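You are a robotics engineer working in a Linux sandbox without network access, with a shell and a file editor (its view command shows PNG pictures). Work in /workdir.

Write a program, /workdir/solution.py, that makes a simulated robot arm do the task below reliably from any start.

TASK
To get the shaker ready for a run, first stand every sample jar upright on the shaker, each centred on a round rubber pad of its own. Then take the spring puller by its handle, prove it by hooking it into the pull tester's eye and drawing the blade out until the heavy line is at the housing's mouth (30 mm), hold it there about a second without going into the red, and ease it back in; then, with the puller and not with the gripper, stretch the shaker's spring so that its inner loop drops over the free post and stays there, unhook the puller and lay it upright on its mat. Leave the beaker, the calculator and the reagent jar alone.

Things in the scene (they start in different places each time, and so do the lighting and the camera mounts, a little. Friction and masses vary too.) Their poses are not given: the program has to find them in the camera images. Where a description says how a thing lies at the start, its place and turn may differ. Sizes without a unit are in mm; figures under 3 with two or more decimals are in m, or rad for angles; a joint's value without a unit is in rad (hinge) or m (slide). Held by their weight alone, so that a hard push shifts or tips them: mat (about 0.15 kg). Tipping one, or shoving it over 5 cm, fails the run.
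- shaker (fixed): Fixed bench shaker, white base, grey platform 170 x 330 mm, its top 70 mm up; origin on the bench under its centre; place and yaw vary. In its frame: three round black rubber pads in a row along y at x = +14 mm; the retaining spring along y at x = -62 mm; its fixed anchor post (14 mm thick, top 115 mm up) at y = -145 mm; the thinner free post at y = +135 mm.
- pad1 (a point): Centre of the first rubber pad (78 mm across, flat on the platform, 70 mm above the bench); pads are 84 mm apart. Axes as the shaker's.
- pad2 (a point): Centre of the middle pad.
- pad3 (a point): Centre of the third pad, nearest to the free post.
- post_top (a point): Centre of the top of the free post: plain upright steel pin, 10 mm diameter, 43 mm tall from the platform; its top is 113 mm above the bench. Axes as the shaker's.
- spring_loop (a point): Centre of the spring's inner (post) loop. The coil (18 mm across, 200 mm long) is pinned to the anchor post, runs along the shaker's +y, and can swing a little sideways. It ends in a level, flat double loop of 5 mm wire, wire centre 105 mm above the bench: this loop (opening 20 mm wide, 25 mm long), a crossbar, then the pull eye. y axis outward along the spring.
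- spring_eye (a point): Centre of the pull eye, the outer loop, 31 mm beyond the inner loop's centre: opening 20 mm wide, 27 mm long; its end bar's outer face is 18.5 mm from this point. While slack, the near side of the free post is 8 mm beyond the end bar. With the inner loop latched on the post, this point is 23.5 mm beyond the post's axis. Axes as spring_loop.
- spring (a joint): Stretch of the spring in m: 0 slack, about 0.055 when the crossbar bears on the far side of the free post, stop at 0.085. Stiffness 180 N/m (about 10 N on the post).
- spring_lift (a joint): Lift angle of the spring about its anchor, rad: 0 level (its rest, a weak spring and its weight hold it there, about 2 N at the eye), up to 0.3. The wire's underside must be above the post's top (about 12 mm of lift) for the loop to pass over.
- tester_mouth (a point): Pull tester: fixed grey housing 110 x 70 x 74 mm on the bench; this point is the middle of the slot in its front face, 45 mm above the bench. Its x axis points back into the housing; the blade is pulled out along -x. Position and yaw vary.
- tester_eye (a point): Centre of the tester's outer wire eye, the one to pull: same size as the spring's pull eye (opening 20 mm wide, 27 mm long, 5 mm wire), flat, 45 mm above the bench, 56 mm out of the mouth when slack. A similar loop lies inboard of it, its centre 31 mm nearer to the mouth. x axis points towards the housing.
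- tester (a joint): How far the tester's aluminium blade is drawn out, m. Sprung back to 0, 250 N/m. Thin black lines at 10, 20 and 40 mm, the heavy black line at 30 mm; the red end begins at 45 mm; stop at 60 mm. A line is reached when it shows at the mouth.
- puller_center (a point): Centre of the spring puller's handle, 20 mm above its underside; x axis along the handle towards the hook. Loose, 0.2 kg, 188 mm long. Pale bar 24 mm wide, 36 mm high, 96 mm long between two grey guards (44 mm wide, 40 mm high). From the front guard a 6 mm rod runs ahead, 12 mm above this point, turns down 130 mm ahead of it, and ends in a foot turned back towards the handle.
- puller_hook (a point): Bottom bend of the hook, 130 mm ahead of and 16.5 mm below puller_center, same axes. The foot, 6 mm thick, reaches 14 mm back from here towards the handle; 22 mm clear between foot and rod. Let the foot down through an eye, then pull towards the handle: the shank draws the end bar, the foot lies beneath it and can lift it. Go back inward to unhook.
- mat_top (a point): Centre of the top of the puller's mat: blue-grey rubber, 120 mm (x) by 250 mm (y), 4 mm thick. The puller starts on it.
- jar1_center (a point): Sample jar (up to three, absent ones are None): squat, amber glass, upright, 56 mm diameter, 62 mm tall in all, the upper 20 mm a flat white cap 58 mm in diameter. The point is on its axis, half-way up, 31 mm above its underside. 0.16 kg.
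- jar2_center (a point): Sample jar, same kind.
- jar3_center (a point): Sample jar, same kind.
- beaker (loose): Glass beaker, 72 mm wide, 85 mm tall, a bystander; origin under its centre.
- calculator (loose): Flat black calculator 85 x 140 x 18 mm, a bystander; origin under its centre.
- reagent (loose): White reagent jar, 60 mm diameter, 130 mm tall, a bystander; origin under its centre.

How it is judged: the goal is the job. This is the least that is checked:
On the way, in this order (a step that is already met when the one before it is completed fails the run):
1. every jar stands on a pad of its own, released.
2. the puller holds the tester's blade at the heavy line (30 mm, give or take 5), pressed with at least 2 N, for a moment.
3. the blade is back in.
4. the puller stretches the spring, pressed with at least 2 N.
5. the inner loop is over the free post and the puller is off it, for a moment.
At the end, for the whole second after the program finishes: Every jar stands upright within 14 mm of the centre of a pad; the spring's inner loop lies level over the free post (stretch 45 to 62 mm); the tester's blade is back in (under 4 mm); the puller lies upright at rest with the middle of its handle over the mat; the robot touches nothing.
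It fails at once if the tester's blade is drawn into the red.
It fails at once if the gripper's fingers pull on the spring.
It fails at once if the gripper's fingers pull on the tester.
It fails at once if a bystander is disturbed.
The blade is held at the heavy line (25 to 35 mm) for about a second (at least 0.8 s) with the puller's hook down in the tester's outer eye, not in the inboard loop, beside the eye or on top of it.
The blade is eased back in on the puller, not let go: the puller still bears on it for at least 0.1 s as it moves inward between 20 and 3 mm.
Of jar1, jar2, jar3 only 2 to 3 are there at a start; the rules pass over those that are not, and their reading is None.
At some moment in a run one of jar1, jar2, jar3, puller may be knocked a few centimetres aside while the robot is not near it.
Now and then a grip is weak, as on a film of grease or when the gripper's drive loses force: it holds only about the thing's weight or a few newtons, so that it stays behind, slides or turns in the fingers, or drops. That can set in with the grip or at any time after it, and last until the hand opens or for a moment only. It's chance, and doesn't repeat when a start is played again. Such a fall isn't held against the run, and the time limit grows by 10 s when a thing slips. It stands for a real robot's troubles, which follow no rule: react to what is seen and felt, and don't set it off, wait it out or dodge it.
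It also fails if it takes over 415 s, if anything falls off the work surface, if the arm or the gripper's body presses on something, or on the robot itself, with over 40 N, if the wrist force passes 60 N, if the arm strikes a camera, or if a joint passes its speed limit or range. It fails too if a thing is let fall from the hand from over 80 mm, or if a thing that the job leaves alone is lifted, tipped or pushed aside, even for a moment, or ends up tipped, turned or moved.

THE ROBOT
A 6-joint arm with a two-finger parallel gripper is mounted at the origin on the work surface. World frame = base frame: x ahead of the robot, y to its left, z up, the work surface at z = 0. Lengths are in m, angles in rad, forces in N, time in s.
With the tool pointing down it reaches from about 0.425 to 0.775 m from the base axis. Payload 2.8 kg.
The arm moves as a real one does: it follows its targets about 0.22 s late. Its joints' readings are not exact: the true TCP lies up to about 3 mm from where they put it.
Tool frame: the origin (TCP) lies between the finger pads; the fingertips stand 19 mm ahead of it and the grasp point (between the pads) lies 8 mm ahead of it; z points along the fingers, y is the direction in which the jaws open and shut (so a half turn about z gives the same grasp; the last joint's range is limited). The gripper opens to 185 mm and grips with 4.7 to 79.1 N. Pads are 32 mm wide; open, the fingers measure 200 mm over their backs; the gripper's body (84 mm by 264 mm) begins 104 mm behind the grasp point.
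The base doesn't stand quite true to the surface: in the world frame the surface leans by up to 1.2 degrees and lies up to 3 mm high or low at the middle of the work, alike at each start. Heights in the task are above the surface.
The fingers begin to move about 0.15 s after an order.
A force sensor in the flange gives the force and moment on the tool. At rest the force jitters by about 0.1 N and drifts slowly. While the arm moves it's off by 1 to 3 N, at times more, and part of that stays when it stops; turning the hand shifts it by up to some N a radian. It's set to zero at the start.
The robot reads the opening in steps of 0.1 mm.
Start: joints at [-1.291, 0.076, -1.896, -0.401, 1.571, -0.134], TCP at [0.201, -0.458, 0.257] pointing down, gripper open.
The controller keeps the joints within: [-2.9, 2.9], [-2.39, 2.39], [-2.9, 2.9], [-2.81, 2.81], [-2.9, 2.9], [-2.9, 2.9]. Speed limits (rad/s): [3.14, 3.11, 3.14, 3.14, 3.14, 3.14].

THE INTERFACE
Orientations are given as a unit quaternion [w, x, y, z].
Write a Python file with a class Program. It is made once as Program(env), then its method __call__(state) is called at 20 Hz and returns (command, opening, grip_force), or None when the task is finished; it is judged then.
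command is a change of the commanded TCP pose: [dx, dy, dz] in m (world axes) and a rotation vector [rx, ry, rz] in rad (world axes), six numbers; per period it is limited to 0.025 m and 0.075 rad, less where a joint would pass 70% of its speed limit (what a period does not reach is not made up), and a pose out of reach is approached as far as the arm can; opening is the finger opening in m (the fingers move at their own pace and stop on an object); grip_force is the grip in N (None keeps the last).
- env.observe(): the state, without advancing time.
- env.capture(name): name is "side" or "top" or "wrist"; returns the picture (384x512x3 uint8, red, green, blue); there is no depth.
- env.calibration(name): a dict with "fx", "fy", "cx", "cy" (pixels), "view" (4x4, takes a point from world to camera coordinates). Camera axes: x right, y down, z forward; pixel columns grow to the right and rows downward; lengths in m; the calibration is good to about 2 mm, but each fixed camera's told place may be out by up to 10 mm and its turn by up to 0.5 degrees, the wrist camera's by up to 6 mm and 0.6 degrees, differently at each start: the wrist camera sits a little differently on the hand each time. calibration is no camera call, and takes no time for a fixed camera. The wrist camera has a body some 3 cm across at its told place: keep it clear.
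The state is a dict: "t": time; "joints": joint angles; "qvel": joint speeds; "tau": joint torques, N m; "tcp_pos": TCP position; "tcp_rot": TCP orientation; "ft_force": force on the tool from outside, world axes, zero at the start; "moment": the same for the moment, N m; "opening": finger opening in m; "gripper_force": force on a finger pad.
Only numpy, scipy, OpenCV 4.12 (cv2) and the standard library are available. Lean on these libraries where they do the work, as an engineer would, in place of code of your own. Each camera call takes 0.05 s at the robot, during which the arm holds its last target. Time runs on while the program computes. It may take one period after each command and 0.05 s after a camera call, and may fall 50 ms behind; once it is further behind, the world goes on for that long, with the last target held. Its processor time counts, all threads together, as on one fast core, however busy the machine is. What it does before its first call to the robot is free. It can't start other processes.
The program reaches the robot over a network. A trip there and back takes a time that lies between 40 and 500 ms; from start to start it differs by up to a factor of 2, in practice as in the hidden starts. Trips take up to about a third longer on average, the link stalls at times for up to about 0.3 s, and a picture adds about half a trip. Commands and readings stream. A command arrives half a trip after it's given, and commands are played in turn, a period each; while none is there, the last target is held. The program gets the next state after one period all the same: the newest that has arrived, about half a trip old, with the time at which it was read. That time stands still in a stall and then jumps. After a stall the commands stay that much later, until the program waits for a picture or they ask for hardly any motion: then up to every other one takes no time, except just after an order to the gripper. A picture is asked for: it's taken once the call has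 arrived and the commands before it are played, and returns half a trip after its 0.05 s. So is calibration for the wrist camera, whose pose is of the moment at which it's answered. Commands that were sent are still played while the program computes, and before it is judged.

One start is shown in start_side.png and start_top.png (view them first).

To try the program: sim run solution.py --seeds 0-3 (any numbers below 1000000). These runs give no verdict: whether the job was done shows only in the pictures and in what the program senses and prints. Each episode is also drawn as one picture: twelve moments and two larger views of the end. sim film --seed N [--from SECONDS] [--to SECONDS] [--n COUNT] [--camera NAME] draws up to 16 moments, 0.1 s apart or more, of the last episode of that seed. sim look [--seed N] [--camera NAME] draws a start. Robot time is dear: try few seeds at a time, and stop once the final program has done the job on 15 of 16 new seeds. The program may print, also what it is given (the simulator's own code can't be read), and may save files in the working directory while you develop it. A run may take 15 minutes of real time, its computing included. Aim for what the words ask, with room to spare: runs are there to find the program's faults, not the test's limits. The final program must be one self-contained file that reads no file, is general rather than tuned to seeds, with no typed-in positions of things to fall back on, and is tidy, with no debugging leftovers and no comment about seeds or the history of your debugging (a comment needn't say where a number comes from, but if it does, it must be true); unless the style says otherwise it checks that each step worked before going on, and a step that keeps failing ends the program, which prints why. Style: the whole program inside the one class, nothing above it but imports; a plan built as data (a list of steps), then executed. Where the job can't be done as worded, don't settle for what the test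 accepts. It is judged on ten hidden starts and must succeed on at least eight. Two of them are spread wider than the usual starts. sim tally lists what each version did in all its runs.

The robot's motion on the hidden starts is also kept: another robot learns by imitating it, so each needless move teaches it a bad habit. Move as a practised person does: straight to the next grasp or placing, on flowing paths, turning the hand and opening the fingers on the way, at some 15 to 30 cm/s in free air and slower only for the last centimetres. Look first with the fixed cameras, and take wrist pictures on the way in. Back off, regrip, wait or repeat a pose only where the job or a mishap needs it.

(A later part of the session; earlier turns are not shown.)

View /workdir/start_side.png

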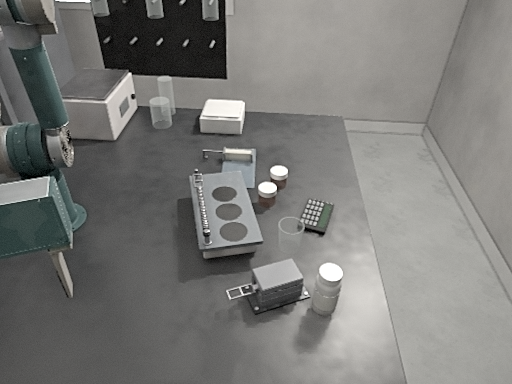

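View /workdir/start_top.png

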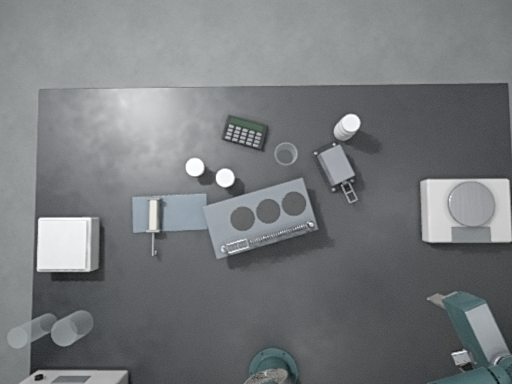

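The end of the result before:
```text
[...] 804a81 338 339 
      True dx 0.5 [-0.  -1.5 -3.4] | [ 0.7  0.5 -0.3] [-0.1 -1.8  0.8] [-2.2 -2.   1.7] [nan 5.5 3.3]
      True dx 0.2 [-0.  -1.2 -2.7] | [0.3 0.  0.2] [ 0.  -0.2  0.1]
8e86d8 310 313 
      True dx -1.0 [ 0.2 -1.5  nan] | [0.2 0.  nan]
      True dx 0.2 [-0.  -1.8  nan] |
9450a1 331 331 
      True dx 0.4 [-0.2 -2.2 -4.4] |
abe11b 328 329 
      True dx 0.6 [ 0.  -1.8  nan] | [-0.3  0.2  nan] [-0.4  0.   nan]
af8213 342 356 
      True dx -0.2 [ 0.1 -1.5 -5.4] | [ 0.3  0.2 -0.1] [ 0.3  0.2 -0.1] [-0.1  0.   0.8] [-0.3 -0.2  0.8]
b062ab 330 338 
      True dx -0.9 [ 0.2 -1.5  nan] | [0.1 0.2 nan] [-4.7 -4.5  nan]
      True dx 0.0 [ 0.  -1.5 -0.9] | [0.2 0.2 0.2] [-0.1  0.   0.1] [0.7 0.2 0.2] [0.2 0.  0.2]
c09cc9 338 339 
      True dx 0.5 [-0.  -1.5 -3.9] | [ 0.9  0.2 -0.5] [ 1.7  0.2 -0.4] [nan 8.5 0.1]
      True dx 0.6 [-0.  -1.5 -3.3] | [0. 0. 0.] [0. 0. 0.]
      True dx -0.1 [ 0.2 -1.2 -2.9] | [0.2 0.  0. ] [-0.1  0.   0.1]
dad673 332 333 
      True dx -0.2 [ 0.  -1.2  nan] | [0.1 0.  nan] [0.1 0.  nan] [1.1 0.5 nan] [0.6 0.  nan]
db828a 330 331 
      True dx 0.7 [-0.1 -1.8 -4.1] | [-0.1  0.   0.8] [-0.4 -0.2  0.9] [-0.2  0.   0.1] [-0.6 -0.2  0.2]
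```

```bash
cd /workdir && wc solution.py && cat solution.py | head -420
```

```bash
cd /workdir && cat solution.py | tail -n +421
```

```text
 1106  6077 57221 solution.py
import cv2
import numpy as np
from scipy.ndimage import gaussian_filter1d
from scipy.signal import lfilter
from scipy.spatial.transform import Rotation


class Program:
    """Loads the shaker, proves the spring puller on the tester and latches the spring.

    Seeing: each thing is a set of edges. Its pose, the cameras' mounting errors and the lean
    of the bench are estimated together, by an iterated Kalman filter fed with every picture.
    Moving: straight legs, smoothed into one flowing path.
    Places are in the bench frame (z = 0 on the surface). The hand frame is the tool frame
    turned over, so that z is up and x points to the wrist camera; its yaw is the "heading".
    """

    class Mishap(Exception):
        """A step did not work; it may be tried again."""

    DT = 0.05
    TRIES = 6
    FAST, BRISK, SLOW, HOOKING, CREEP = 0.28, 0.15, 0.06, 0.045, 0.025    # m/s
    TURN_RATE = 1.2                                       # rad/s
    WRIST_RANGE = 2.85                                    # last joint, with a margin
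    SHOULDER_OFFSET = 0.067                               # of the hand from the arm's plane
    MIN_RADIUS = 0.43
    ARM_GIVE = 0.00022                                    # m/N

    PLATFORM = 0.070
    PADS = ((0.014, -0.116), (0.014, -0.032), (0.014, 0.052))
    ANCHOR, POST = (-0.062, -0.145), (-0.062, 0.135)
    SPRING_EYE, SPRING_Z = 0.1035, 0.105                  # slack pull eye, shaker frame
    SPRING_RATE, LATCHED = 180.0, 0.055
    SPRING_LIFT = 0.021                                   # foot, above the resting wire
    TESTER_Z, TESTER_RATE, HEAVY_LINE = 0.045, 250.0, 0.030
    MAT = 0.004
    JAR_HEIGHT, JAR_RADIUS = 0.062, 0.029
    HOOK = (0.130, 0.0, 0.0035)                           # from under the handle's middle
    HOOK_FREE, HOOK_BEARING = 0.006, -0.0105              # shank, inward of an eye's centre
    HOOK_DEPTH = 0.012                                    # foot, below the eye's wire

    JAR_GRASP, PULLER_GRASP = 0.045, 0.029                # TCP above the thing's underside
    GRIP_BACK = 0.006                                     # keeps the handle's rear end in view
    JAR_OPENING, PULLER_OPENING = 0.078, 0.052
    LIGHT, FIRM = 15.0, 50.0                              # grips; a light one gives way if pushed
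    OVER_ALL = 0.150                                      # clears everything on the bench

    def __init__(self, env):
        self.env = env
        self.models = self.build_models()
        self.index, self.mean, self.cov = {}, np.zeros(0), np.zeros((0, 0))
        self.level = {}                 # height of what each thing stands on
        self.puller_pitch = 0.0         # as it lies, if it is not flat on one surface
        self.puller_lost = False
        self.jars, self.jar_count = [], 0
        self.on_pad = {}                # jar: number of its pad
        self.just_counted = self.shaker_seen_closely = False
        self.holding = self.closed_at = None
        self.grip_marks = None          # where the handle's ends showed when it was gripped
        self.grip_force = self.closing_force = self.sent_force = self.LIGHT
        self.spring_misses = 0
        self.forces = []                # every wrist force reading so far
        for camera, shift, turn in (("top", 0.006, 0.005), ("side", 0.006, 0.005),
                                    ("wrist", 0.003, 0.005)):
            # shift, turn, error of the focal length, radial distortion
            self.declare(camera, np.zeros(8), [shift] * 3 + [turn] * 3 + [0.002, 0.01])
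        self.declare("bench", np.zeros(3), [0.002, 0.012, 0.012])
        self.arm_sigma = np.array([0.0012] * 3 + [0.0015] * 3)
        self.declare("arm", np.zeros(6), self.arm_sigma)

        self.state = env.observe()
        self.opening = self.open_width = self.state["opening"]
        hand = self.read_hand()
        self.target = np.r_[hand[:3, 3], self.yaw_of(hand), 0.0, 0.0]
        self.target_rotation = hand[:3, :3]
        self.home, self.last_look = self.target.copy(), self.target.copy()
        self.sag = np.zeros(3)          # TCP reading less its target, at rest
        self.calibration = {name: env.calibration(name) for name in ("top", "side", "wrist")}
        self.mount = np.linalg.inv(self.calibration["wrist"]["view"] @ hand)
        self.commands = self.execute()

    def __call__(self, state):
        self.state = state
        self.forces.append(state["ft_force"])
        command = next(self.commands, None)
        # A grip is eased off gradually: a sudden drop makes the fingers bounce.
        self.sent_force = max(self.grip_force, self.sent_force - 2.0 if self.holding else 0.0)
        return None if command is None else (command, self.opening, self.sent_force)

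    # ------------------------------------------------------------------ plan

    def build_plan(self):
        """The job as a list of (what, step, arguments)."""
        return [*((f"load jar {n}", self.load_jars, (n,)) for n in range(1, self.jar_count + 1)),
                ("check the jars", self.check_jars, ()),
                ("take the puller", self.take_puller, ()),
                ("prove the puller", self.prove_puller, ()),
                ("latch the spring", self.latch_spring, ()),
                ("lay the puller down", self.lay_puller, ()),
                ("check the result", self.check_result, ())]

    def execute(self):
        if not (yield from self.attempt("survey the bench", self.survey, ())):
            return
        for what, step, arguments in self.build_plan():
            if not (yield from self.attempt(what, step, arguments)):
                return
        self.say("done")

    def attempt(self, what, step, arguments):
        for _ in range(self.TRIES):
            try:
                yield from step(*arguments)
                return True
            except self.Mishap as mishap:
                self.say(f"{what}: {mishap}")
        self.say(f"stopped: could not {what}")
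        return False

    def say(self, text):
        print(f"{self.state['t']:6.1f} s  {text}")

    # ------------------------------------------------------------------ geometry

    @staticmethod
    def frame(position=(0, 0, 0), rotvec=(0, 0, 0)):
        matrix = np.eye(4)
        matrix[:3, :3] = cv2.Rodrigues(np.array(rotvec, float))[0]
        matrix[:3, 3] = position
        return matrix

    @staticmethod
    def apply(matrix, points):
        return np.asarray(points, float) @ matrix[:3, :3].T + matrix[:3, 3]

    @staticmethod
    def yaw_of(matrix):
        return np.arctan2(matrix[1, 0], matrix[0, 0])

    @staticmethod
    def wrap(angle):
        return (angle + np.pi) % (2 * np.pi) - np.pi

    @staticmethod
    def corners(xs, ys, zs):
        return np.array([(x, y, z) for x in xs for y in ys for z in zs])

    @staticmethod
    def ring(x, y, z, radius, count):
        angle = np.linspace(0, 2 * np.pi, count, endpoint=False)
        return np.c_[x + radius * np.cos(angle), y + radius * np.sin(angle), np.full(count, z)]

    def read_hand(self):
        turn = Rotation.from_quat(self.state["tcp_rot"], scalar_first=True)
        return self.frame(self.state["tcp_pos"], turn.as_rotvec()) @ np.diag([1, -1, -1, 1])

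    def bench(self, x):
        height, roll, pitch = x[self.index["bench"]]
        return self.frame((0.6, 0, height), (roll, pitch, 0)) @ self.frame((-0.6, 0, 0))

    def true_hand(self, hand, x):
        error = x[self.index["arm"]]
        true = self.frame(rotvec=error[3:]) @ hand
        true[:3, 3] = hand[:3, 3] + error[:3]
        return true

    def pose(self, key, x=None):
        """Frame of a thing: on the bench, or for "held" in the hand."""
        x = self.mean if x is None else x
        value = x[self.index[key]]
        if key == "held":
            ahead, aside, yaw, up, pitch = value
            return (self.frame((ahead, aside, up + self.PULLER_GRASP), (0, pitch, yaw))
                    @ self.frame((0, 0, -self.PULLER_GRASP)))
        if key == "spring":
            aside, stretch, _ = value
            length = self.SPRING_EYE - self.ANCHOR[1] + stretch
            eye = (self.ANCHOR[0] + aside, self.SPRING_EYE + stretch, 0)
            return self.pose("shaker", x) @ self.frame(eye, (0, 0, -np.pi / 2 - aside / length))
        pose = self.frame((value[0], value[1], self.level.get(key, 0.0)), (0, 0, value[2]))
        return pose @ self.frame(rotvec=(0, self.puller_pitch, 0)) if key == "puller" else pose

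    def spot(self, key, point=(0, 0, 0)):
        return self.apply(self.pose(key), point)

    def pad(self, number):
        return self.spot("shaker", (*self.PADS[number], self.PLATFORM))

    # ------------------------------------------------------------------ edge models

    def build_models(self):
        """name: (edge points, tangents with the brighter side on their left, colour weights,
        pixels by which shading may shift an edge)."""
        def line(a, b, z, step):
            a, b = np.array([*a, z]), np.array([*b, z])
            count = max(2, round(np.linalg.norm(b - a) / step))
            points = a + np.outer((np.arange(count) + 0.5) / count, b - a)
            return np.c_[points, np.tile((b - a) / np.linalg.norm(b - a), (count, 1))]

        def box(x0, x1, y0, y1, z, step_x, step_y):
            return np.r_[line((x0, y0), (x1, y0), z, step_x), line((x1, y0), (x1, y1), z, step_y),
                         line((x1, y1), (x0, y1), z, step_x), line((x0, y1), (x0, y0), z, step_y)]

        def disc(x, y, z, radius, count, sense):
            points = self.ring(x, y, z, radius, count)
            return np.c_[points, np.cross((0, 0, sense), points - (x, y, z)) / radius]

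        def wire(a, b, z, step, radius=0.0016):
            a, b = np.array(a), np.array(b)
            left = np.array([a[1] - b[1], b[0] - a[0]]) * radius / np.linalg.norm(b - a)
            return np.r_[line(a - left, b - left, z, step), line(b + left, a + left, z, step)]

        def loops(z):
            sides = [wire((-0.014, y), (0.044, y), z, 0.005) for y in (-0.0125, 0.0125)]
            bars = [wire((x, -0.010), (x, 0.010), z, 0.0033) for x in (-0.016, 0.016, 0.046)]
            return np.vstack(sides + bars)

        grey = np.full(3, 1 / 3)
        blue, cream = grey + (-1, 0, 1), grey / 2 + (1.2, 0, -1.2)
        platform = box(-0.085, 0.085, -0.165, 0.165, self.PLATFORM, 0.017, 0.017)
        pads = [disc(x, y, self.PLATFORM, 0.039, 20, -1) for x, y in self.PADS]
        housing = box(0.056, 0.166, -0.035, 0.035, 0.074, 0.008, 0.008)
        handle = box(-0.048, 0.048, -0.012, 0.012, 0.037, 0.006, 0.0024)
        rod = wire((0.060, 0), (0.130, 0), 0.033, 0.009)
        edges = {"shaker": (np.vstack([platform] + pads), blue, 0.5),
                 "spring": (loops(self.SPRING_Z), grey, 0.7),
                 "eye": (loops(self.TESTER_Z), grey, 0.6),
                 "tester": (np.r_[housing, loops(self.TESTER_Z)[::2]], grey, 0.7),
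                 "mat": (box(-0.060, 0.060, -0.125, 0.125, self.MAT, 0.012, 0.012), blue, 0.8),
                 "puller": (np.r_[handle, rod], cream, 1.5),
                 "handle": (handle, cream, 1.2),
                 "nose": (handle[handle[:, 0] > 0.015], cream, 1.5),
                 "ends": (handle[np.isclose(np.abs(handle[:, 0]), 0.048)], grey, 1.5),
                 "jar": (disc(0, 0, self.JAR_HEIGHT, self.JAR_RADIUS, 40, 1), grey, 0.7),
                 "cap": (disc(0, 0, self.JAR_HEIGHT, self.JAR_RADIUS, 40, 1), grey, 2.0)}
        return {name: (e[:, :3], e[:, 3:], *rest) for name, (e, *rest) in edges.items()}

    # ------------------------------------------------------------------ estimate

    def declare(self, key, value, sigma):
        """Starts the estimate of a quantity afresh."""
        if key not in self.index:
            self.index[key] = np.arange(len(self.mean), len(self.mean) + len(value))
            self.mean = np.r_[self.mean, value]
            self.cov = np.pad(self.cov, (0, len(value)))
        i = self.index[key]
        self.mean[i] = value
        self.cov[i, :] = self.cov[:, i] = 0
        self.cov[i, i] = np.square(sigma)

    def loosen(self, key, sigma):
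        i = self.index[key]
        self.cov[i, i] += np.square(sigma)

    def jacobian(self, function, x, columns):
        base, step = function(x), 1e-6
        result = np.zeros((len(base), len(x)))
        for column in columns:
            nudged = x.copy()
            nudged[column] += step
            result[:, column] = (function(nudged) - base) / step
        return result

    def derive(self, key, function, sigma):
        """Sets a quantity to a function of the others, keeping the correlations."""
        self.declare(key, function(self.mean), sigma)
        i = self.index[key]
        step = np.eye(len(self.mean))
        step[i] = self.jacobian(function, self.mean, range(len(self.mean)))
        self.cov = step @ self.cov @ step.T
        self.loosen(key, sigma)

    # ------------------------------------------------------------------ pictures

    def shoot(self, camera):
        image = self.env.capture(camera)
        self.state = self.env.observe()
        return {"camera": camera, "image": image.astype(np.float32), "hand": self.read_hand(),
                "clear": np.ones(image.shape[:2], np.uint8), "gradients": {}}

    def look(self):
        """Takes a wrist picture with the arm at rest and blanks out the gripper in it."""
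        yield from self.wait(0.35)
        shot = self.shoot("wrist")
        stopped_short = np.linalg.norm(shot["hand"][:3, 3] - self.target[:3]) > 0.006
        if stopped_short and np.abs(self.state["qvel"]).max() < 0.01:    # at the end of its reach
            self.target[:3], self.target_rotation = shot["hand"][:3, 3], shot["hand"][:3, :3]
            self.target[3] += self.wrap(self.yaw_of(shot["hand"]) - self.target[3])
        self.sag = np.clip(shot["hand"][:3, 3] - self.target[:3], -0.001, 0.001)
        # The joints' reading error is alike at nearby poses only.
        change = (self.target - self.last_look)[:4] * (1, 1, 1, 0.1)
        kept, i = np.exp(-np.sum(change ** 2) / 0.3), self.index["arm"]
        self.last_look = self.target.copy()
        self.mean[i] *= kept
        self.cov[i, :] *= kept
        self.cov[:, i] *= kept
        self.loosen("arm", self.arm_sigma * np.sqrt(1 - kept ** 2) + 1e-4)
        half = self.state["opening"] / 2
        for side in (-1, 1):
            inner = side * (half + 0.002)
            tip = self.corners((-0.017, 0.017), (inner, side * (half + 0.009)), (-0.020,))
            root = self.corners((-0.017, 0.017), (inner, side * (half + 0.020)), (0.096,))
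            self.blank(shot, "hand", np.r_[tip, root])
        # The gripper's teal body fills the bottom rows.
        red, green = shot["image"][..., 0], shot["image"][..., 1]
        teal = np.median((green - red) / (green + red + 10), axis=1) > 0.085
        teal[:2 * len(teal) // 3], teal[-1] = False, True
        shot["clear"][teal.argmax() - 3:] = 0
        return shot

    def to_camera(self, shot, key, x):
        """Matrix from a thing's frame (or "hand", or "bench") to the camera's."""
        camera = shot["camera"]
        error = x[self.index[camera]]
        view = self.frame(error[:3], error[3:6])
        if key in ("hand", "held"):
            view = view @ np.linalg.inv(self.mount)
            return view if key == "hand" else view @ self.pose(key, x)
        if camera == "wrist":
            view = view @ np.linalg.inv(self.true_hand(shot["hand"], x) @ self.mount)
        else:
            view = view @ self.calibration[camera]["view"]
        view = view @ self.bench(x)
        return view if key == "bench" else view @ self.pose(key, x)

    def project(self, shot, key, points, x=None):
        lens = self.calibration[shot["camera"]]
        x = self.mean if x is None else x
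        zoom, bulge = x[self.index[shot["camera"]][6:]]
        seen = self.apply(self.to_camera(shot, key, x), points)
        rays = seen[:, :2] / seen[:, 2:]
        rays *= 1 + zoom + bulge * np.minimum(np.sum(rays ** 2, axis=1, keepdims=True), 1)
        return rays * (lens["fx"], lens["fy"]) + (lens["cx"], lens["cy"])

    def blank(self, shot, key, points):
        """Marks the outline of a solid as hiding what lies behind it."""
        pixels = np.clip(self.project(shot, key, points), -5000, 5000)
        cv2.fillConvexPoly(shot["clear"], cv2.convexHull(pixels.round().astype(np.int32)), 0)

    def blank_jar(self, shot, key):
        radius = self.JAR_RADIUS + 0.002
        self.blank(shot, key, np.vstack([self.ring(0, 0, z, radius, 16)
                                         for z in (0, self.JAR_HEIGHT)]))

    def blank_held_puller(self, shot):
        for xs, half, zs in (((-0.058, 0.058), 0.014, (0, 0.040)),
                             ((0.046, 0.058), 0.024, (0, 0.040)),
                             ((0.050, 0.134), 0.004, (0.028, 0.036))):
            self.blank(shot, "held", self.corners(xs, (-half, half), zs))

    @staticmethod
    def gradient(grey, blur):
        grey = cv2.GaussianBlur(grey, (0, 0), blur)
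        return np.dstack([cv2.Sobel(grey, cv2.CV_32F, 1, 0), cv2.Sobel(grey, cv2.CV_32F, 0, 1)]) / 8

    @staticmethod
    def saturate(gradient, knee):
        return gradient / np.sqrt(np.sum(gradient ** 2, axis=2, keepdims=True) + knee ** 2)

    @staticmethod
    def sample(image, pixels):
        return cv2.remap(image, pixels.astype(np.float32), None, cv2.INTER_LINEAR)

    def gradients(self, shot, model, blur):
        """The picture's gradient in a model's colour."""
        colour, known = self.models[model][2], shot["gradients"]
        if (*colour, blur) not in known:
            known[(*colour, blur)] = self.gradient(shot["image"] @ np.float32(colour), blur)
        return known[(*colour, blur)]

    def outline(self, shot, key, model, x):
        """A model's edge pixels, and their normals towards the brighter side."""
        points, tangents = self.models[model][:2]
        both = self.project(shot, key, np.r_[points, points + 0.001 * tangents], x)
        pixels, along = both[:len(points)], both[len(points):] - both[:len(points)]
        return pixels, along[:, ::-1] * (1, -1) / np.linalg.norm(along, axis=1, keepdims=True)

    def search(self, shot, key, model, reach, turn, x=None):
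        """Tries a grid of shifts and turns of a thing. Gives the best score (to 1) and estimate."""
        x = self.mean if x is None else x
        i, points = self.index[key], self.models[model][0]
        pace = 1.0 if shot["camera"] != "wrist" else 1.5 if reach < 0.03 else 4.0    # pixels
        field = self.saturate(self.gradients(shot, model, 0.8 * pace), 3.0 / np.sqrt(pace))
        field *= shot["clear"][..., None]
        slope = self.jacobian(lambda y: self.project(shot, key, points, y).ravel(), x, i[:3])
        slope = slope[:, i[:3]].reshape(-1, 2, 3)
        steps = pace / np.maximum(np.linalg.norm(slope, axis=1).mean(axis=0), 1.0)
        first, second, turns = (np.arange(-(span // step), span // step + 1) * step
                                for span, step in zip((reach, reach, turn), steps))
        shifts = np.stack(np.meshgrid(first, second), axis=-1).reshape(-1, 2)
        moves = np.einsum("sk,pck->spc", shifts, slope[:, :, :2]).astype(np.float32)
        best = (-np.inf, x)
        for angle in turns:
            trial = x.copy()
            trial[i[2]] += angle
            pixels, normals = self.outline(shot, key, model, trial)
            seen = self.sample(field, pixels.astype(np.float32) + moves)
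            match = seen[..., 0] * np.float32(normals[:, 0]) + seen[..., 1] * np.float32(normals[:, 1])
            scores = np.mean(match * match * match, axis=1)
            if scores.max() > best[0]:
                trial[i[:2]] += shifts[scores.argmax()]
                best = (scores.max(), trial)
        return best

    def find_edges(self, shot, key, model, x, span):
        """Looks up to span pixels across each model edge for the picture's own edge."""
        pixels, normals = self.outline(shot, key, model, x)
        offsets = np.arange(-span, span + 0.25, 0.5)
        lines = pixels[:, None] + offsets[None, :, None] * normals[:, None]
        profile = np.einsum("pkc,pc->pk", self.sample(self.gradients(shot, model, 0.7), lines), normals)
        peak = np.argmax(profile * (1 - 0.4 * (offsets / span) ** 2), axis=1)
        inner = np.clip(peak, 1, len(offsets) - 2)
        before, top, after = (profile[np.arange(len(peak)), inner + k] for k in (-1, 0, 1))
        fine = np.clip((after - before) / np.maximum(2 * (2 * top - before - after), 1e-3), -1, 1)
        visible = self.sample(shot["clear"], pixels[None])[0] > 0
        found = visible & (peak == inner) & (top > 2.5)
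        return pixels + (offsets[inner] + 0.5 * fine)[:, None] * normals, normals, found, visible

    def fit(self, shot, key, model, x, spans=None):
```

```text
        """Kalman update from a model's edges, starting at x. Kept only if most edges agree."""
        points, _, _, sigma = self.models[model]
        keys = [shot["camera"], key] + ["shaker"] * (key == "spring")
        if key != "held":
            keys += ["bench"] + ["arm"] * (shot["camera"] == "wrist")
        columns = np.concatenate([self.index[k] for k in keys])
        for span in spans or ((5, 3, 2) if shot["camera"] == "wrist" else (2.5, 2, 1.5)):
            edges, normals, found, visible = self.find_edges(shot, key, model, x, span)
            if found.sum() < 10:
                return False

            def misses(y):
                return np.sum((self.project(shot, key, points, y) - edges) * normals, axis=1)[found]

            slope, miss = self.jacobian(misses, x, columns), misses(x)
            # Neighbouring points share their errors, so a picture counts as a few readings.
            noise = sigma ** 2 * len(points) / 12 * (1 + (miss / (0.4 * span)) ** 2)
            spread = slope @ self.cov @ slope.T + np.diag(noise)
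            gain = np.linalg.solve(spread, slope @ self.cov).T
            x = self.mean + gain @ (slope @ (x - self.mean) - miss)
        agreeing = np.sum(np.abs(misses(x)) < max(1.2, 1.3 * sigma))
        if agreeing < max(0.55 * visible.sum(), 0.15 * len(points)):
            return False
        self.mean, self.cov = x, self.cov - gain @ slope @ self.cov
        self.cov = (self.cov + self.cov.T) / 2
        return True

    def locate(self, shot, key, model, reach, turn=0.0):
        """Finds a thing near where it is thought to be, and updates the estimate."""
        x = self.search(shot, key, model, reach, turn)[1]
        if reach >= 0.03:
            x = self.search(shot, key, model, 0.006, min(turn, 0.08), x)[1]
        return self.fit(shot, key, model, x)

    def relocate(self, shot, key, model, reach, turn=0.0):
        """Finds a thing that may have moved by up to reach and turn."""
        kept = self.cov.copy()
        self.loosen(key, np.pad([reach, reach, turn], (0, len(self.index[key]) - 3)))
        if self.locate(shot, key, model, reach, turn):
            return True
        self.cov = kept
        return False

    def sweep(self, shot, model, level, yaws, count):
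        """Matches a model all over the work area. Gives the best (x, y, yaw), best first."""
        cell, rim = 0.004, 50
        points, tangents, colour, _ = self.models[model]
        xs, ys = np.arange(0.22, 0.95, cell), np.arange(-0.62, 0.62, cell)
        grid = self.corners(xs, ys, (level + np.median(points[:, 2]),))
        pixels = self.project(shot, "bench", grid).reshape(len(xs), len(ys), 2)
        plan = self.sample(shot["image"] @ colour.astype(np.float32), pixels)
        field = self.saturate(self.gradient(plan, 0.8), 3.0)
        angles = np.arange(24) * np.pi / 12
        maps = [np.pad((field @ np.float32([np.sin(a), np.cos(a)])) ** 3, rim) for a in angles]
        facing = np.arctan2(tangents[:, 1], tangents[:, 0]) + np.pi / 2
        peaks = []
        for yaw in yaws:
            cells = np.rint(self.apply(self.frame(rotvec=(0, 0, yaw)), points) / cell).astype(int) + rim
            score = np.zeros(plan.shape, np.float32)
            for (i, j, _), k in zip(cells, np.rint((facing + yaw) * 12 / np.pi).astype(int) % 24):
                score += maps[k][i:i + len(xs), j:j + len(ys)]
            good = (score == cv2.dilate(score, np.ones((11, 11)))) & (score > 0.15 * len(points))
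            peaks += [(score[i, j], xs[i], ys[j], yaw) for i, j in np.argwhere(good)]
        return [peak[1:] for peak in sorted(peaks, reverse=True)[:count]]

    def discover(self, top, side, key, level=0.0):
        """Finds a thing anywhere on the bench with the two fixed cameras."""
        self.level[key] = level
        best = (0.0, None)
        for guess in self.sweep(top, key, level, np.radians(np.arange(0, 360, 6)), 8):
            self.declare(key, guess, [0.03, 0.03, 0.3])
            score, x = self.search(top, key, key, 0.010, 0.10)
            score += 0.5 * self.search(side, key, key, 0.025, 0.0, x)[0]
            if score > best[0]:
                best = (score, x)
        if best[1] is None:
            return False
        self.mean = best[1]
        if not self.locate(top, key, key, 0.004):
            return False
        self.locate(side, key, key, 0.025)
        return True

    def discover_jars(self, top, side):
        """Lists the upright jars: round white caps that both fixed cameras see in one place."""
        self.jars, self.on_pad = [], {}
        for guess in self.sweep(top, "jar", 0.0, [0.0], 6):
            key = f"jar {len(self.jars) + 1}"
            self.declare(key, guess, [0.03, 0.03, 0.001])
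            on_shaker = self.shaker_distance(np.array([guess]))[0] == 0
            self.level[key] = self.PLATFORM if on_shaker else 0.0
            score, x = self.search(top, key, "jar", 0.025, 0.0)
            second = self.search(side, key, "jar", 0.012, 0.0, x)[0]
            if score > 0.75 and second > 0.45 and self.fit(top, key, "jar", x):
                self.jars.append(key)
                self.on_pad.update({key: pad for pad in range(len(self.PADS))
                                    if np.linalg.norm(self.spot(key) - self.pad(pad)) < 0.006})
        self.jar_count = min(max(self.jar_count, len(self.jars)), len(self.PADS))

    # ------------------------------------------------------------------ motion

    def station(self, point, heading, carried=(0, 0, 0)):
        """Arm target that brings a point of the hand frame to a point over the bench.

        A target is (x, y, z, heading, lean about x, lean about y), in the robot's own frame.
        """
        bench, error = self.bench(self.mean), self.mean[self.index["arm"]]
        tcp = np.asarray(point) - self.apply(self.frame(rotvec=(0, 0, heading)), carried)
        position = self.apply(bench, tcp) - error[:3] - self.sag
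        base = (np.arctan2(position[1], position[0])
                - np.arcsin(self.SHOULDER_OFFSET / np.hypot(*position[:2])))
        heading = base + np.clip(self.wrap(heading - base), -self.WRIST_RANGE, self.WRIST_RANGE)
        return np.r_[position, heading, self.mean[self.index["bench"]][1:]]

    def here(self):
        """Where over the bench the TCP has been sent."""
        true = self.target[:3] + self.sag + self.mean[self.index["arm"]][:3]
        return self.apply(np.linalg.inv(self.bench(self.mean)), true)

    def raised(self, height):
        """The present target, taken straight up to a height of the TCP if it is lower."""
        return self.target + np.r_[self.bench(self.mean)[:3, 2] * max(height - self.here()[2], 0),
                                   np.zeros(3)]

    def move(self, *legs, blend=0.6):
        """Follows (target, speed) legs, rounding the start, corners and end over blend seconds."""
        start, steps = self.target, [np.zeros((1, 6))]
        for end, speed in legs:
            length = np.linalg.norm((end - start)[:3])
            duration = max(length / speed, np.linalg.norm((end - start)[3:]) / self.TURN_RATE)
            line = np.linspace(start, end, int(np.ceil(duration / self.DT)) + 1)
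            if length > 0.2:    # swing round the base rather than cut across it
                radius = np.linalg.norm(line[:, :2], axis=1, keepdims=True)
                line[:, :2] *= np.maximum(min(self.MIN_RADIUS, radius[0], radius[-1]) / radius, 1)
            steps.append(np.diff(line, axis=0))
            start = end
        window = np.hanning(round(blend / self.DT) + 1)[1:-1]
        window /= window.sum()
        steps = np.vstack(steps + [np.zeros((len(window) - 1, 6))])[1:]
        for step in lfilter(window, 1, steps, axis=0):
            if self.lost_hold():
                for share in (0.85, 0.65, 0.4, 0.2, 0.05):
                    yield self.advance(step * share)
                self.give_up_hold()
            yield self.advance(step)

    def advance(self, step):
        self.target = self.target + step
        rotation = (self.frame(rotvec=(*self.target[4:], 0))
                    @ self.frame(rotvec=(0, 0, self.target[3])))[:3, :3]
        turn = Rotation.from_matrix(rotation @ self.target_rotation.T).as_rotvec()
        self.target_rotation = rotation
        return np.r_[step[:3], turn]

    def wait(self, seconds):
        for _ in range(round(seconds / self.DT)):
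            yield np.zeros(6)

    def wait_for(self, condition, seconds=2.5):
        for _ in range(round(seconds / self.DT)):
            if condition():
                return
            yield np.zeros(6)

    def arrived(self):
        return np.linalg.norm(self.state["tcp_pos"] - self.sag - self.target[:3]) < 0.002

    # ------------------------------------------------------------------ gripping

    def width(self):
        return 0.024 if self.holding == "puller" else 2 * self.JAR_RADIUS

    def slack(self):
        return self.state["gripper_force"] < 0.88 * min(self.grip_force, self.closing_force)

    def lost_hold(self):
        """Whether the thing has gone, or the grip has failed while it is hardly off its support."""
        if self.holding is None:
            return False
        return (self.state["opening"] < self.width() - 0.008
                or self.slack() and np.linalg.norm(self.target[:3] - self.closed_at) < 0.025)

    def check_hold(self):
        if self.lost_hold():
            self.give_up_hold()

    def give_up_hold(self):
        key, self.holding = self.holding, None
        self.opening = self.open_width
        if np.linalg.norm(self.state["tcp_pos"][:2] - self.spot(key)[:2]) > 0.08:
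            self.puller_lost = key == "puller"      # it fell on the way, and must be looked for
            self.jars = [jar for jar in self.jars if jar != key]
        raise self.Mishap(f"the grip on {key} has failed")

    def close(self, force):
        self.open_width, self.opening = self.opening, 0.0
        self.grip_force = self.closing_force = force
        self.closed_at = self.target[:3].copy()

    def confirm_grip(self, key):
        """Waits for the fingers to press on the thing, and grips afresh if they stay slack."""
        self.holding = key
        for _ in range(2):
            yield from self.wait_for(lambda: not self.slack()
                                     or self.state["opening"] < self.width() + 0.001)
            yield from self.wait_for(lambda: not self.slack(), 0.4)
            if not self.slack() and abs(self.state["opening"] - self.width()) < 0.005:
                return
            self.say(f"the grip on {key} is slack or askew")
            self.opening = self.open_width
            yield from self.wait_for(lambda: self.state["opening"] > self.open_width - 0.002)
            self.opening = 0.0
        yield from self.release()
        raise self.Mishap(f"the fingers have not closed on {key} properly")

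    def note_grip(self, key, hand, sigma):
        """Estimates a thing's pose in the hand: the jaws centre and align it, the rest is as it lay."""
        def in_hand(x):
            pose = np.linalg.inv(self.true_hand(hand, x)) @ self.bench(x) @ self.pose(key, x)
            return np.array([pose[0, 3], 0, 0, pose[2, 3], -pose[2, 0]])

        self.derive("held", in_hand, sigma)

    def release(self):
        self.opening, self.holding = self.open_width, None
        yield from self.wait(0.3)

    # ------------------------------------------------------------------ surveys

    def survey(self):
        yield from self.wait(self.DT)
        top, side = self.shoot("top"), self.shoot("side")
        for key, level in (("shaker", 0.0), ("tester", 0.0), ("mat", 0.0), ("puller", self.MAT)):
            if not self.discover(top, side, key, level):
                raise self.Mishap(f"the {key} is not to be seen")
        self.declare("spring", np.zeros(3), [0.004, 0.0005, 1e-4])
        self.discover_jars(top, side)
        if not 2 <= len(self.jars) <= len(self.PADS):
            raise self.Mishap(f"{len(self.jars)} jars are seen")

    def stand_aside(self):
        """Takes the arm out of the fixed cameras' view, and gives their pictures."""
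        aside = self.home.copy()
        if self.target[1] > 0:
            aside[[1, 3]] *= -1
        yield from self.move((self.raised(0.20), self.BRISK), (aside, self.FAST))
        yield from self.wait(0.2)
        return self.shoot("top"), self.shoot("side")

    def recount_jars(self):
        self.discover_jars(*(yield from self.stand_aside()))
        self.just_counted = True

    def refind_puller(self):
        top, side = yield from self.stand_aside()
        if not self.discover(top, side, "puller"):
            raise self.Mishap("the puller is not to be seen")
        self.puller_lost = False

    # ------------------------------------------------------------------ jars

    def shaker_distance(self, points):
        local = self.apply(np.linalg.inv(self.pose("shaker")), points)[:, :2]
        return np.linalg.norm(np.maximum(np.abs(local) - (0.085, 0.165), 0), axis=1)

    def obstacles(self, but):
        """Rows of (x, y, top, radius) for what stands up from the bench and the platform."""
        rows = [np.r_[self.spot(jar, (0, 0, self.JAR_HEIGHT)), self.JAR_RADIUS]
                for jar in self.jars if jar != but]
        rows += [np.r_[self.spot("shaker", (*point, 0.115)), 0.014]
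                 for point in np.linspace(self.ANCHOR, np.add(self.POST, (0, 0.03)), 32)]
        rows += [np.r_[self.spot("puller", (x, 0, 0.040)), 0.022 if x < 0.06 else 0.005]
                 for x in np.arange(-0.05, 0.14, 0.02)]
        return np.array(rows)

    def plan_jar_grasp(self, jar):
        """The grasp nearest to the usual one that leaves the fingers room.

        Gives (room, heading, TCP height above the jar's underside, opening, shift along the pads).
        In a tight spot the jaws open less, take the cap only, or grip off their middle.
        """
        centre, others = self.spot(jar), self.obstacles(jar)
        usual = self.yaw_of(self.pose("shaker")) + np.pi / 2
        best = (-np.inf, None)
        for cost, height, opening, shift in ((0.000, self.JAR_GRASP, self.JAR_OPENING, 0.0),
                                             (0.004, self.JAR_GRASP, 0.069, 0.0),
                                             (0.006, 0.068, 0.069, 0.0),
                                             (0.008, 0.068, 0.069, 0.008),
                                             (0.008, 0.068, 0.069, -0.008)):
            tips = centre[2] + height - 0.019
            near = others[others[:, 2] > tips - 0.003]
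            across = np.outer((-1, 1), opening / 2 + np.array([0, 0.005, 0.010])).ravel()
            fingers = self.corners(shift + np.linspace(-0.016, 0.016, 5), across, (0,))
            for turn in np.radians(np.arange(-90, 90, 5)):
                points = self.apply(self.frame(centre, (0, 0, usual + turn)), fingers)
                gaps = np.linalg.norm(points[:, None, :2] - near[:, :2], axis=2) - near[:, 3]
< truncated lines 297-414 >
... doubtful:
            side = self.shoot("side")
            if self.not_seen_on_pads(side, doubtful):
                self.discover_jars(top, side)
                raise self.Mishap("a jar is off its pad")
        return top

    # ------------------------------------------------------------------ puller

    def go_over_puller(self):
        if self.puller_lost:
            yield from self.refind_puller()
        above = self.station(self.spot("puller", (0, 0, 0.145)), self.yaw_of(self.pose("puller")))
        if np.linalg.norm((above - self.target)[:2]) > 0.03:
            yield from self.move((self.raised(0.175), self.BRISK), (above, self.FAST))
        elif above[2] - self.target[2] > 0.02:
            yield from self.move((self.raised(self.level["puller"] + 0.145), self.BRISK))

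    def hook_in_tester(self):
        hook = self.apply(np.linalg.inv(self.pose("tester")), self.spot("puller", self.HOOK))
        return bool(np.all(np.abs(hook[:2]) < 0.019))

    def rest_puller(self):
        """Works out the puller's height and pitch from what is under its guards, bar and hook."""
        xs = np.r_[-0.053, np.linspace(-0.046, 0.046, 24), 0.053, 0.123]
        undersides = np.r_[0, np.full(24, 0.002), 0, 0.0005]
        points = self.spot("puller", np.outer(xs, (1, 0, 0)))
        on_mat = np.all(np.abs(self.apply(np.linalg.inv(self.pose("mat")), points)[:, :2])
                        < (0.062, 0.127), axis=1)
        ground = np.where(self.shaker_distance(points) == 0, self.PLATFORM, on_mat * self.MAT)
        needed = ground - undersides
        if self.hook_in_tester():       # the rod lies on the eye's end bar
            needed[-1] = self.TESTER_Z + 0.0025 - 0.029
        rests = [(needed[i] - xs[i] * (needed[j] - needed[i]) / (xs[j] - xs[i]),
                  (needed[i] - needed[j]) / (xs[j] - xs[i]))
                 for i in np.flatnonzero(xs < 0) for j in np.flatnonzero(xs > 0)]
        self.level["puller"], self.puller_pitch = max(rests)

    def handle_marks(self, shot):
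        """Pixels by which the held handle's front end, the crevice there and its rear end lie
        off the estimate."""
        points = self.models["ends"][0]
        edges, normals, found, _ = self.find_edges(shot, "held", "ends", self.mean, 8)
        pixels = self.project(shot, "held", points)
        miss = np.sum((edges - pixels) * normals, axis=1)
        front, rear = (np.isclose(points[:, 0], x) for x in (0.048, -0.048))
        offsets = np.arange(-8, 8.1, 0.25)
        lines = pixels[front, None] + offsets[None, :, None] * normals[front, None]
        shade = np.log(1 + self.sample(shot["image"], lines).mean(axis=(0, 2)))
        crevice = offsets[4:-4][gaussian_filter1d(shade, 4, order=2)[4:-4].argmax()]
        ends = [np.median(miss[end & found]) if np.sum(end & found) >= 4 else np.nan
                for end in (front, rear)]
        return np.array([ends[0], crevice, ends[1]])

    def puller_slipped(self, shot):
        self.check_hold()
        change = np.abs(self.handle_marks(shot) - self.grip_marks)
        return bool(np.any(~(change < (5.5, 3.2, 3.0)) & ~np.isnan(self.grip_marks)))

    def see_puller(self):
        """Looks at the puller from above, and once more if it has been knocked."""
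        for _ in range(2):
            expected = self.spot("puller")
            yield from self.go_over_puller()
            shot = yield from self.look()
            self.relocate(shot, "mat", "mat", 0.03, 0.15)
            if not self.relocate(shot, "puller", "puller", 0.09, 1.0):
                self.puller_lost = True
                raise self.Mishap("the puller is not where it was")
            self.rest_puller()
            self.relocate(shot, "puller", "handle", 0.003, 0.02)
            if np.linalg.norm((self.spot("puller") - expected)[:2]) < 0.035:
                return

    def take_puller(self):
        if self.holding == "puller":
            return
        yield from self.see_puller()

        def over_handle(height):
            return self.station(self.spot("puller", (-self.GRIP_BACK, 0, height)),
                                self.yaw_of(self.pose("puller")))

        self.opening = self.PULLER_OPENING
        yield from self.move((over_handle(0.085), self.BRISK), (over_handle(0.050), self.BRISK),
                             (over_handle(self.PULLER_GRASP), self.SLOW), blend=0.45)
        self.close(self.FIRM)
        yield from self.wait(0.15)
        shot = yield from self.look()
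        yield from self.confirm_grip("puller")
        self.note_grip("puller", shot["hand"], [0.0012, 0.0003, 0.003, 0.0003, 0.002])
        self.locate(shot, "held", "nose", 0.005)
        self.grip_marks = self.handle_marks(shot)
        if not abs(self.grip_marks[0]) < 6:
            yield from self.release()
            raise self.Mishap("the handle does not sit in the fingers as it should")
        if self.hook_in_tester():
            yield from self.back_out(self.pose("tester"), self.TESTER_Z)
            yield from self.lay_by_tester()
            raise self.Mishap("the puller had to be freed from the tester's eye")

    def hook_at(self, eye, inward, height, aside=0.0):
        """Arm target that puts the hook's bend at a place in an eye's frame, pointing inward."""
        return self.station(self.apply(eye, (inward, aside, height)), self.yaw_of(eye),
                            self.spot("held", self.HOOK))

    def view_eye(self, key, height):
        """Brings the puller over an eye, a little past and beside it so as not to hide it."""
        eye = self.pose(key)
        side = np.sign(self.apply(np.linalg.inv(eye), self.here())[1])
        view = self.hook_at(eye, 0.055, height + 0.080, 0.025 * side)
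        far = np.linalg.norm((view - self.target)[:2]) > 0.15
        up = self.raised(self.OVER_ALL + self.PULLER_GRASP + 0.010 if far else height + 0.085)
        late = up + 0.85 * (view - up)
        late[2] = max(late[2], up[2])
        legs = [(self.raised(min(self.here()[2] + 0.022, 0.08)), self.SLOW), (up, self.BRISK),
                (late, self.FAST), (view, self.FAST)]
        yield from self.move(*legs)
        shot = yield from self.look()
        return shot, self.state

    def tension(self, eye, unloaded):
        return (self.state["ft_force"] - unloaded["ft_force"]) @ eye[:3, 0]

    def hook_loaded(self, eye, unloaded):
        """Whether something weighs on the hook, going by the force or by its moment."""
        return (unloaded["ft_force"][2] - self.state["ft_force"][2] > 1.0
                or (self.state["moment"] - unloaded["moment"]) @ eye[:3, 1] > 0.07)

    def set_puller_down(self, point, heading, *legs):
        """Lowers the puller with a light grip, so that the surface may straighten it."""
        def over(height):
            return self.station(point + (0, 0, height), heading, self.spot("held"))

        travel = max(self.here()[2] - self.PULLER_GRASP - point[2], 0.06)
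        self.grip_force = self.LIGHT
        yield from self.move(*legs, (over(travel), self.FAST), (over(0.025), self.BRISK),
                             (over(0.002), self.SLOW))
        self.check_hold()
        yield from self.release()
        self.level["puller"], self.puller_pitch = point[2], 0.0
        self.declare("puller", (*point[:2], heading), [0.005, 0.005, 0.03])

    def lay_on_mat(self, *legs):
        mat = self.pose("mat")
        heading = self.yaw_of(mat) + np.pi / 2
        heading -= np.pi * np.round((heading - self.target[3]) / np.pi)
        point = mat[:3, 3] + (-0.030 * np.cos(heading), -0.030 * np.sin(heading), self.MAT)
        yield from self.set_puller_down(point, heading, *legs)

    def lay_by_tester(self):
        yield from self.set_puller_down(self.spot("tester", (-0.180, 0, 0)),
                                        self.yaw_of(self.pose("tester")))

    def back_out(self, eye, wire, *legs):
        """Unhooks a puller that may have slid or tilted in the fingers.

        With a light grip the eye's crossbar pushes it back to where it was held.
        """
        self.grip_force = self.LIGHT
        hooked = wire - self.HOOK_DEPTH
        yield from self.move(*legs, (self.hook_at(eye, -self.HOOK_BEARING, hooked), self.CREEP),
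                             (self.hook_at(eye, self.HOOK_FREE + 0.001, hooked + 0.005), self.CREEP),
                             (self.hook_at(eye, self.HOOK_FREE + 0.001, wire + 0.050), self.SLOW),
                             blend=0.35)

    def prove_puller(self):
        yield from self.take_puller()
        shot, unloaded = yield from self.view_eye("tester", self.TESTER_Z)
        if self.puller_slipped(shot):
            yield from self.lay_by_tester()
            raise self.Mishap("the puller has slipped in the fingers")
        self.blank_held_puller(shot)
        if not self.relocate(shot, "tester", "eye", 0.014, 0.06):
            raise self.Mishap("the tester's eye is not to be seen")
        eye, wire = self.pose("tester"), self.TESTER_Z
        hooked = wire - self.HOOK_DEPTH - 0.002     # no post limits the depth here
        drawn = self.HOOK_BEARING - self.HEAVY_LINE * (1 + self.TESTER_RATE * self.ARM_GIVE)
        yield from self.move((self.hook_at(eye, self.HOOK_FREE, wire + 0.025), self.BRISK),
                             (self.hook_at(eye, self.HOOK_FREE, hooked), self.HOOKING),
                             (self.hook_at(eye, drawn, hooked), self.HOOKING), blend=0.4)
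        since = self.state["t"]
        shot = yield from self.look()
        pull = self.tension(eye, unloaded)
        if self.puller_slipped(shot) or pull < 0.55 * self.TESTER_RATE * self.HEAVY_LINE:
            yield from self.back_out(eye, wire)
            yield from self.lay_by_tester()
            raise self.Mishap(f"the blade was not held at the line ({pull:.1f} N)")
        yield from self.wait(1.1 - (self.state["t"] - since))
        yield from self.move((self.hook_at(eye, self.HOOK_BEARING, hooked), self.CREEP),
                             (self.hook_at(eye, self.HOOK_FREE, hooked), self.HOOKING), blend=0.4)

    def lift_spring(self):
        """Hooks the spring's eye and raises it above the post. Gives the unloaded readings."""
        shot, unloaded = yield from self.view_eye("spring", self.SPRING_Z)
        if self.puller_slipped(shot):
            yield from self.lay_on_mat()
            raise self.Mishap("the puller has slipped in the fingers")
        self.blank_held_puller(shot)
        for jar in self.jars:
            self.blank_jar(shot, jar)
        self.locate(shot, "shaker", "shaker", 0.005)
        self.declare("spring", np.zeros(3), [0.005, 0.0003, 1e-4])
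        if not self.locate(shot, "spring", "spring", 0.012):
            raise self.Mishap("the spring's eye is not to be seen")
        eye, wire = self.pose("spring"), self.SPRING_Z
        hooked, lifted = wire - self.HOOK_DEPTH, wire + self.SPRING_LIFT
        # With the shank just short of the end bar, the foot is under it and still clear of the post.
        under_bar = self.HOOK_BEARING + 0.0007 - 0.0012 * self.spring_misses
        yield from self.move((self.hook_at(eye, self.HOOK_FREE, wire + 0.030), self.BRISK),
                             (self.hook_at(eye, self.HOOK_FREE, hooked), self.HOOKING),
                             (self.hook_at(eye, under_bar, hooked), 0.035),
                             (self.hook_at(eye, under_bar - 0.001, wire + 0.011), self.HOOKING),
                             (self.hook_at(eye, under_bar - 0.004, lifted), self.HOOKING), blend=0.35)
        # A puller that tilts under the spring's weight would be dragged against the post.
        if self.puller_slipped((yield from self.look())):
            yield from self.return_spring(eye)
            raise self.Mishap("the puller has tilted under the spring")
        if not self.hook_loaded(eye, unloaded):
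            self.spring_misses += 1
            yield from self.move((self.hook_at(eye, self.HOOK_FREE, lifted), self.HOOKING), blend=0.35)
            raise self.Mishap("the foot has not caught the end bar")
        return unloaded

    def return_spring(self, eye, *legs):
        """Lets the lifted spring back to its rest, and lays the puller down to grip it afresh."""
        wire = self.SPRING_Z
        yield from self.move(*legs, (self.hook_at(eye, -0.007, wire + self.SPRING_LIFT), self.HOOKING),
                             (self.hook_at(eye, -0.007, wire - self.HOOK_DEPTH), self.HOOKING), blend=0.35)
        yield from self.back_out(eye, wire)
        yield from self.lay_on_mat()

    def latch_spring(self):
        yield from self.take_puller()
        unloaded = yield from self.lift_spring()
        line = self.pose("shaker") @ self.frame((self.ANCHOR[0], self.SPRING_EYE, 0), (0, 0, -np.pi / 2))
        hooked, lifted = self.SPRING_Z - self.HOOK_DEPTH, self.SPRING_Z + self.SPRING_LIFT
        drawn = self.HOOK_BEARING - (self.LATCHED + 0.007) * (1 + self.SPRING_RATE * self.ARM_GIVE)
        free, first = self.HOOK_FREE - self.LATCHED, len(self.forces)
        yield from self.move((self.hook_at(line, drawn, lifted), self.SLOW),
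                             (self.hook_at(line, drawn, hooked), self.HOOKING),
                             (self.hook_at(line, drawn + 0.002, hooked), 0.01),
                             (self.hook_at(line, free, hooked), 0.035), blend=0.35)
        yield from self.wait_for(self.arrived)
        peak = np.max((np.array(self.forces[first:]) - unloaded["ft_force"]) @ line[:3, 0])
        left = self.tension(line, unloaded)
        if left > 4.0:
            yield from self.return_spring(line, (self.hook_at(line, free, lifted), self.HOOKING))
            raise self.Mishap(f"the post has not taken the spring, which still pulls {left:.1f} N")
        if peak < 0.8 * self.SPRING_RATE * self.LATCHED:
            raise self.Mishap(f"the spring came off the hook at {peak:.1f} N")

    def lay_puller(self):
        yield from self.take_puller()
        yield from self.lay_on_mat((self.raised(self.SPRING_Z + 0.035), self.SLOW),
                                   (self.raised(self.OVER_ALL + 0.025), self.BRISK))

    def spring_score(self, shot, stretch):
        self.declare("spring", (0, stretch, 0), [0.005, 0.002, 1e-4])
        return self.search(shot, "spring", "spring", 0.005, 0.0)[0]

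    def check_result(self):
        yield from self.load_jars(self.jar_count)
        yield from self.see_puller()
        middle = self.apply(np.linalg.inv(self.pose("mat")), self.spot("puller"))
        if np.any(np.abs(middle[:2]) > (0.050, 0.115)):
            yield from self.lay_puller()
            raise self.Mishap("the puller was not on its mat")
        top = yield from self.check_jars()
        if self.spring_score(top, 0.0) > self.spring_score(top, self.LATCHED) + 0.1:
            yield from self.latch_spring()
            yield from self.lay_puller()
            raise self.Mishap("the spring had not stayed on the post")
```

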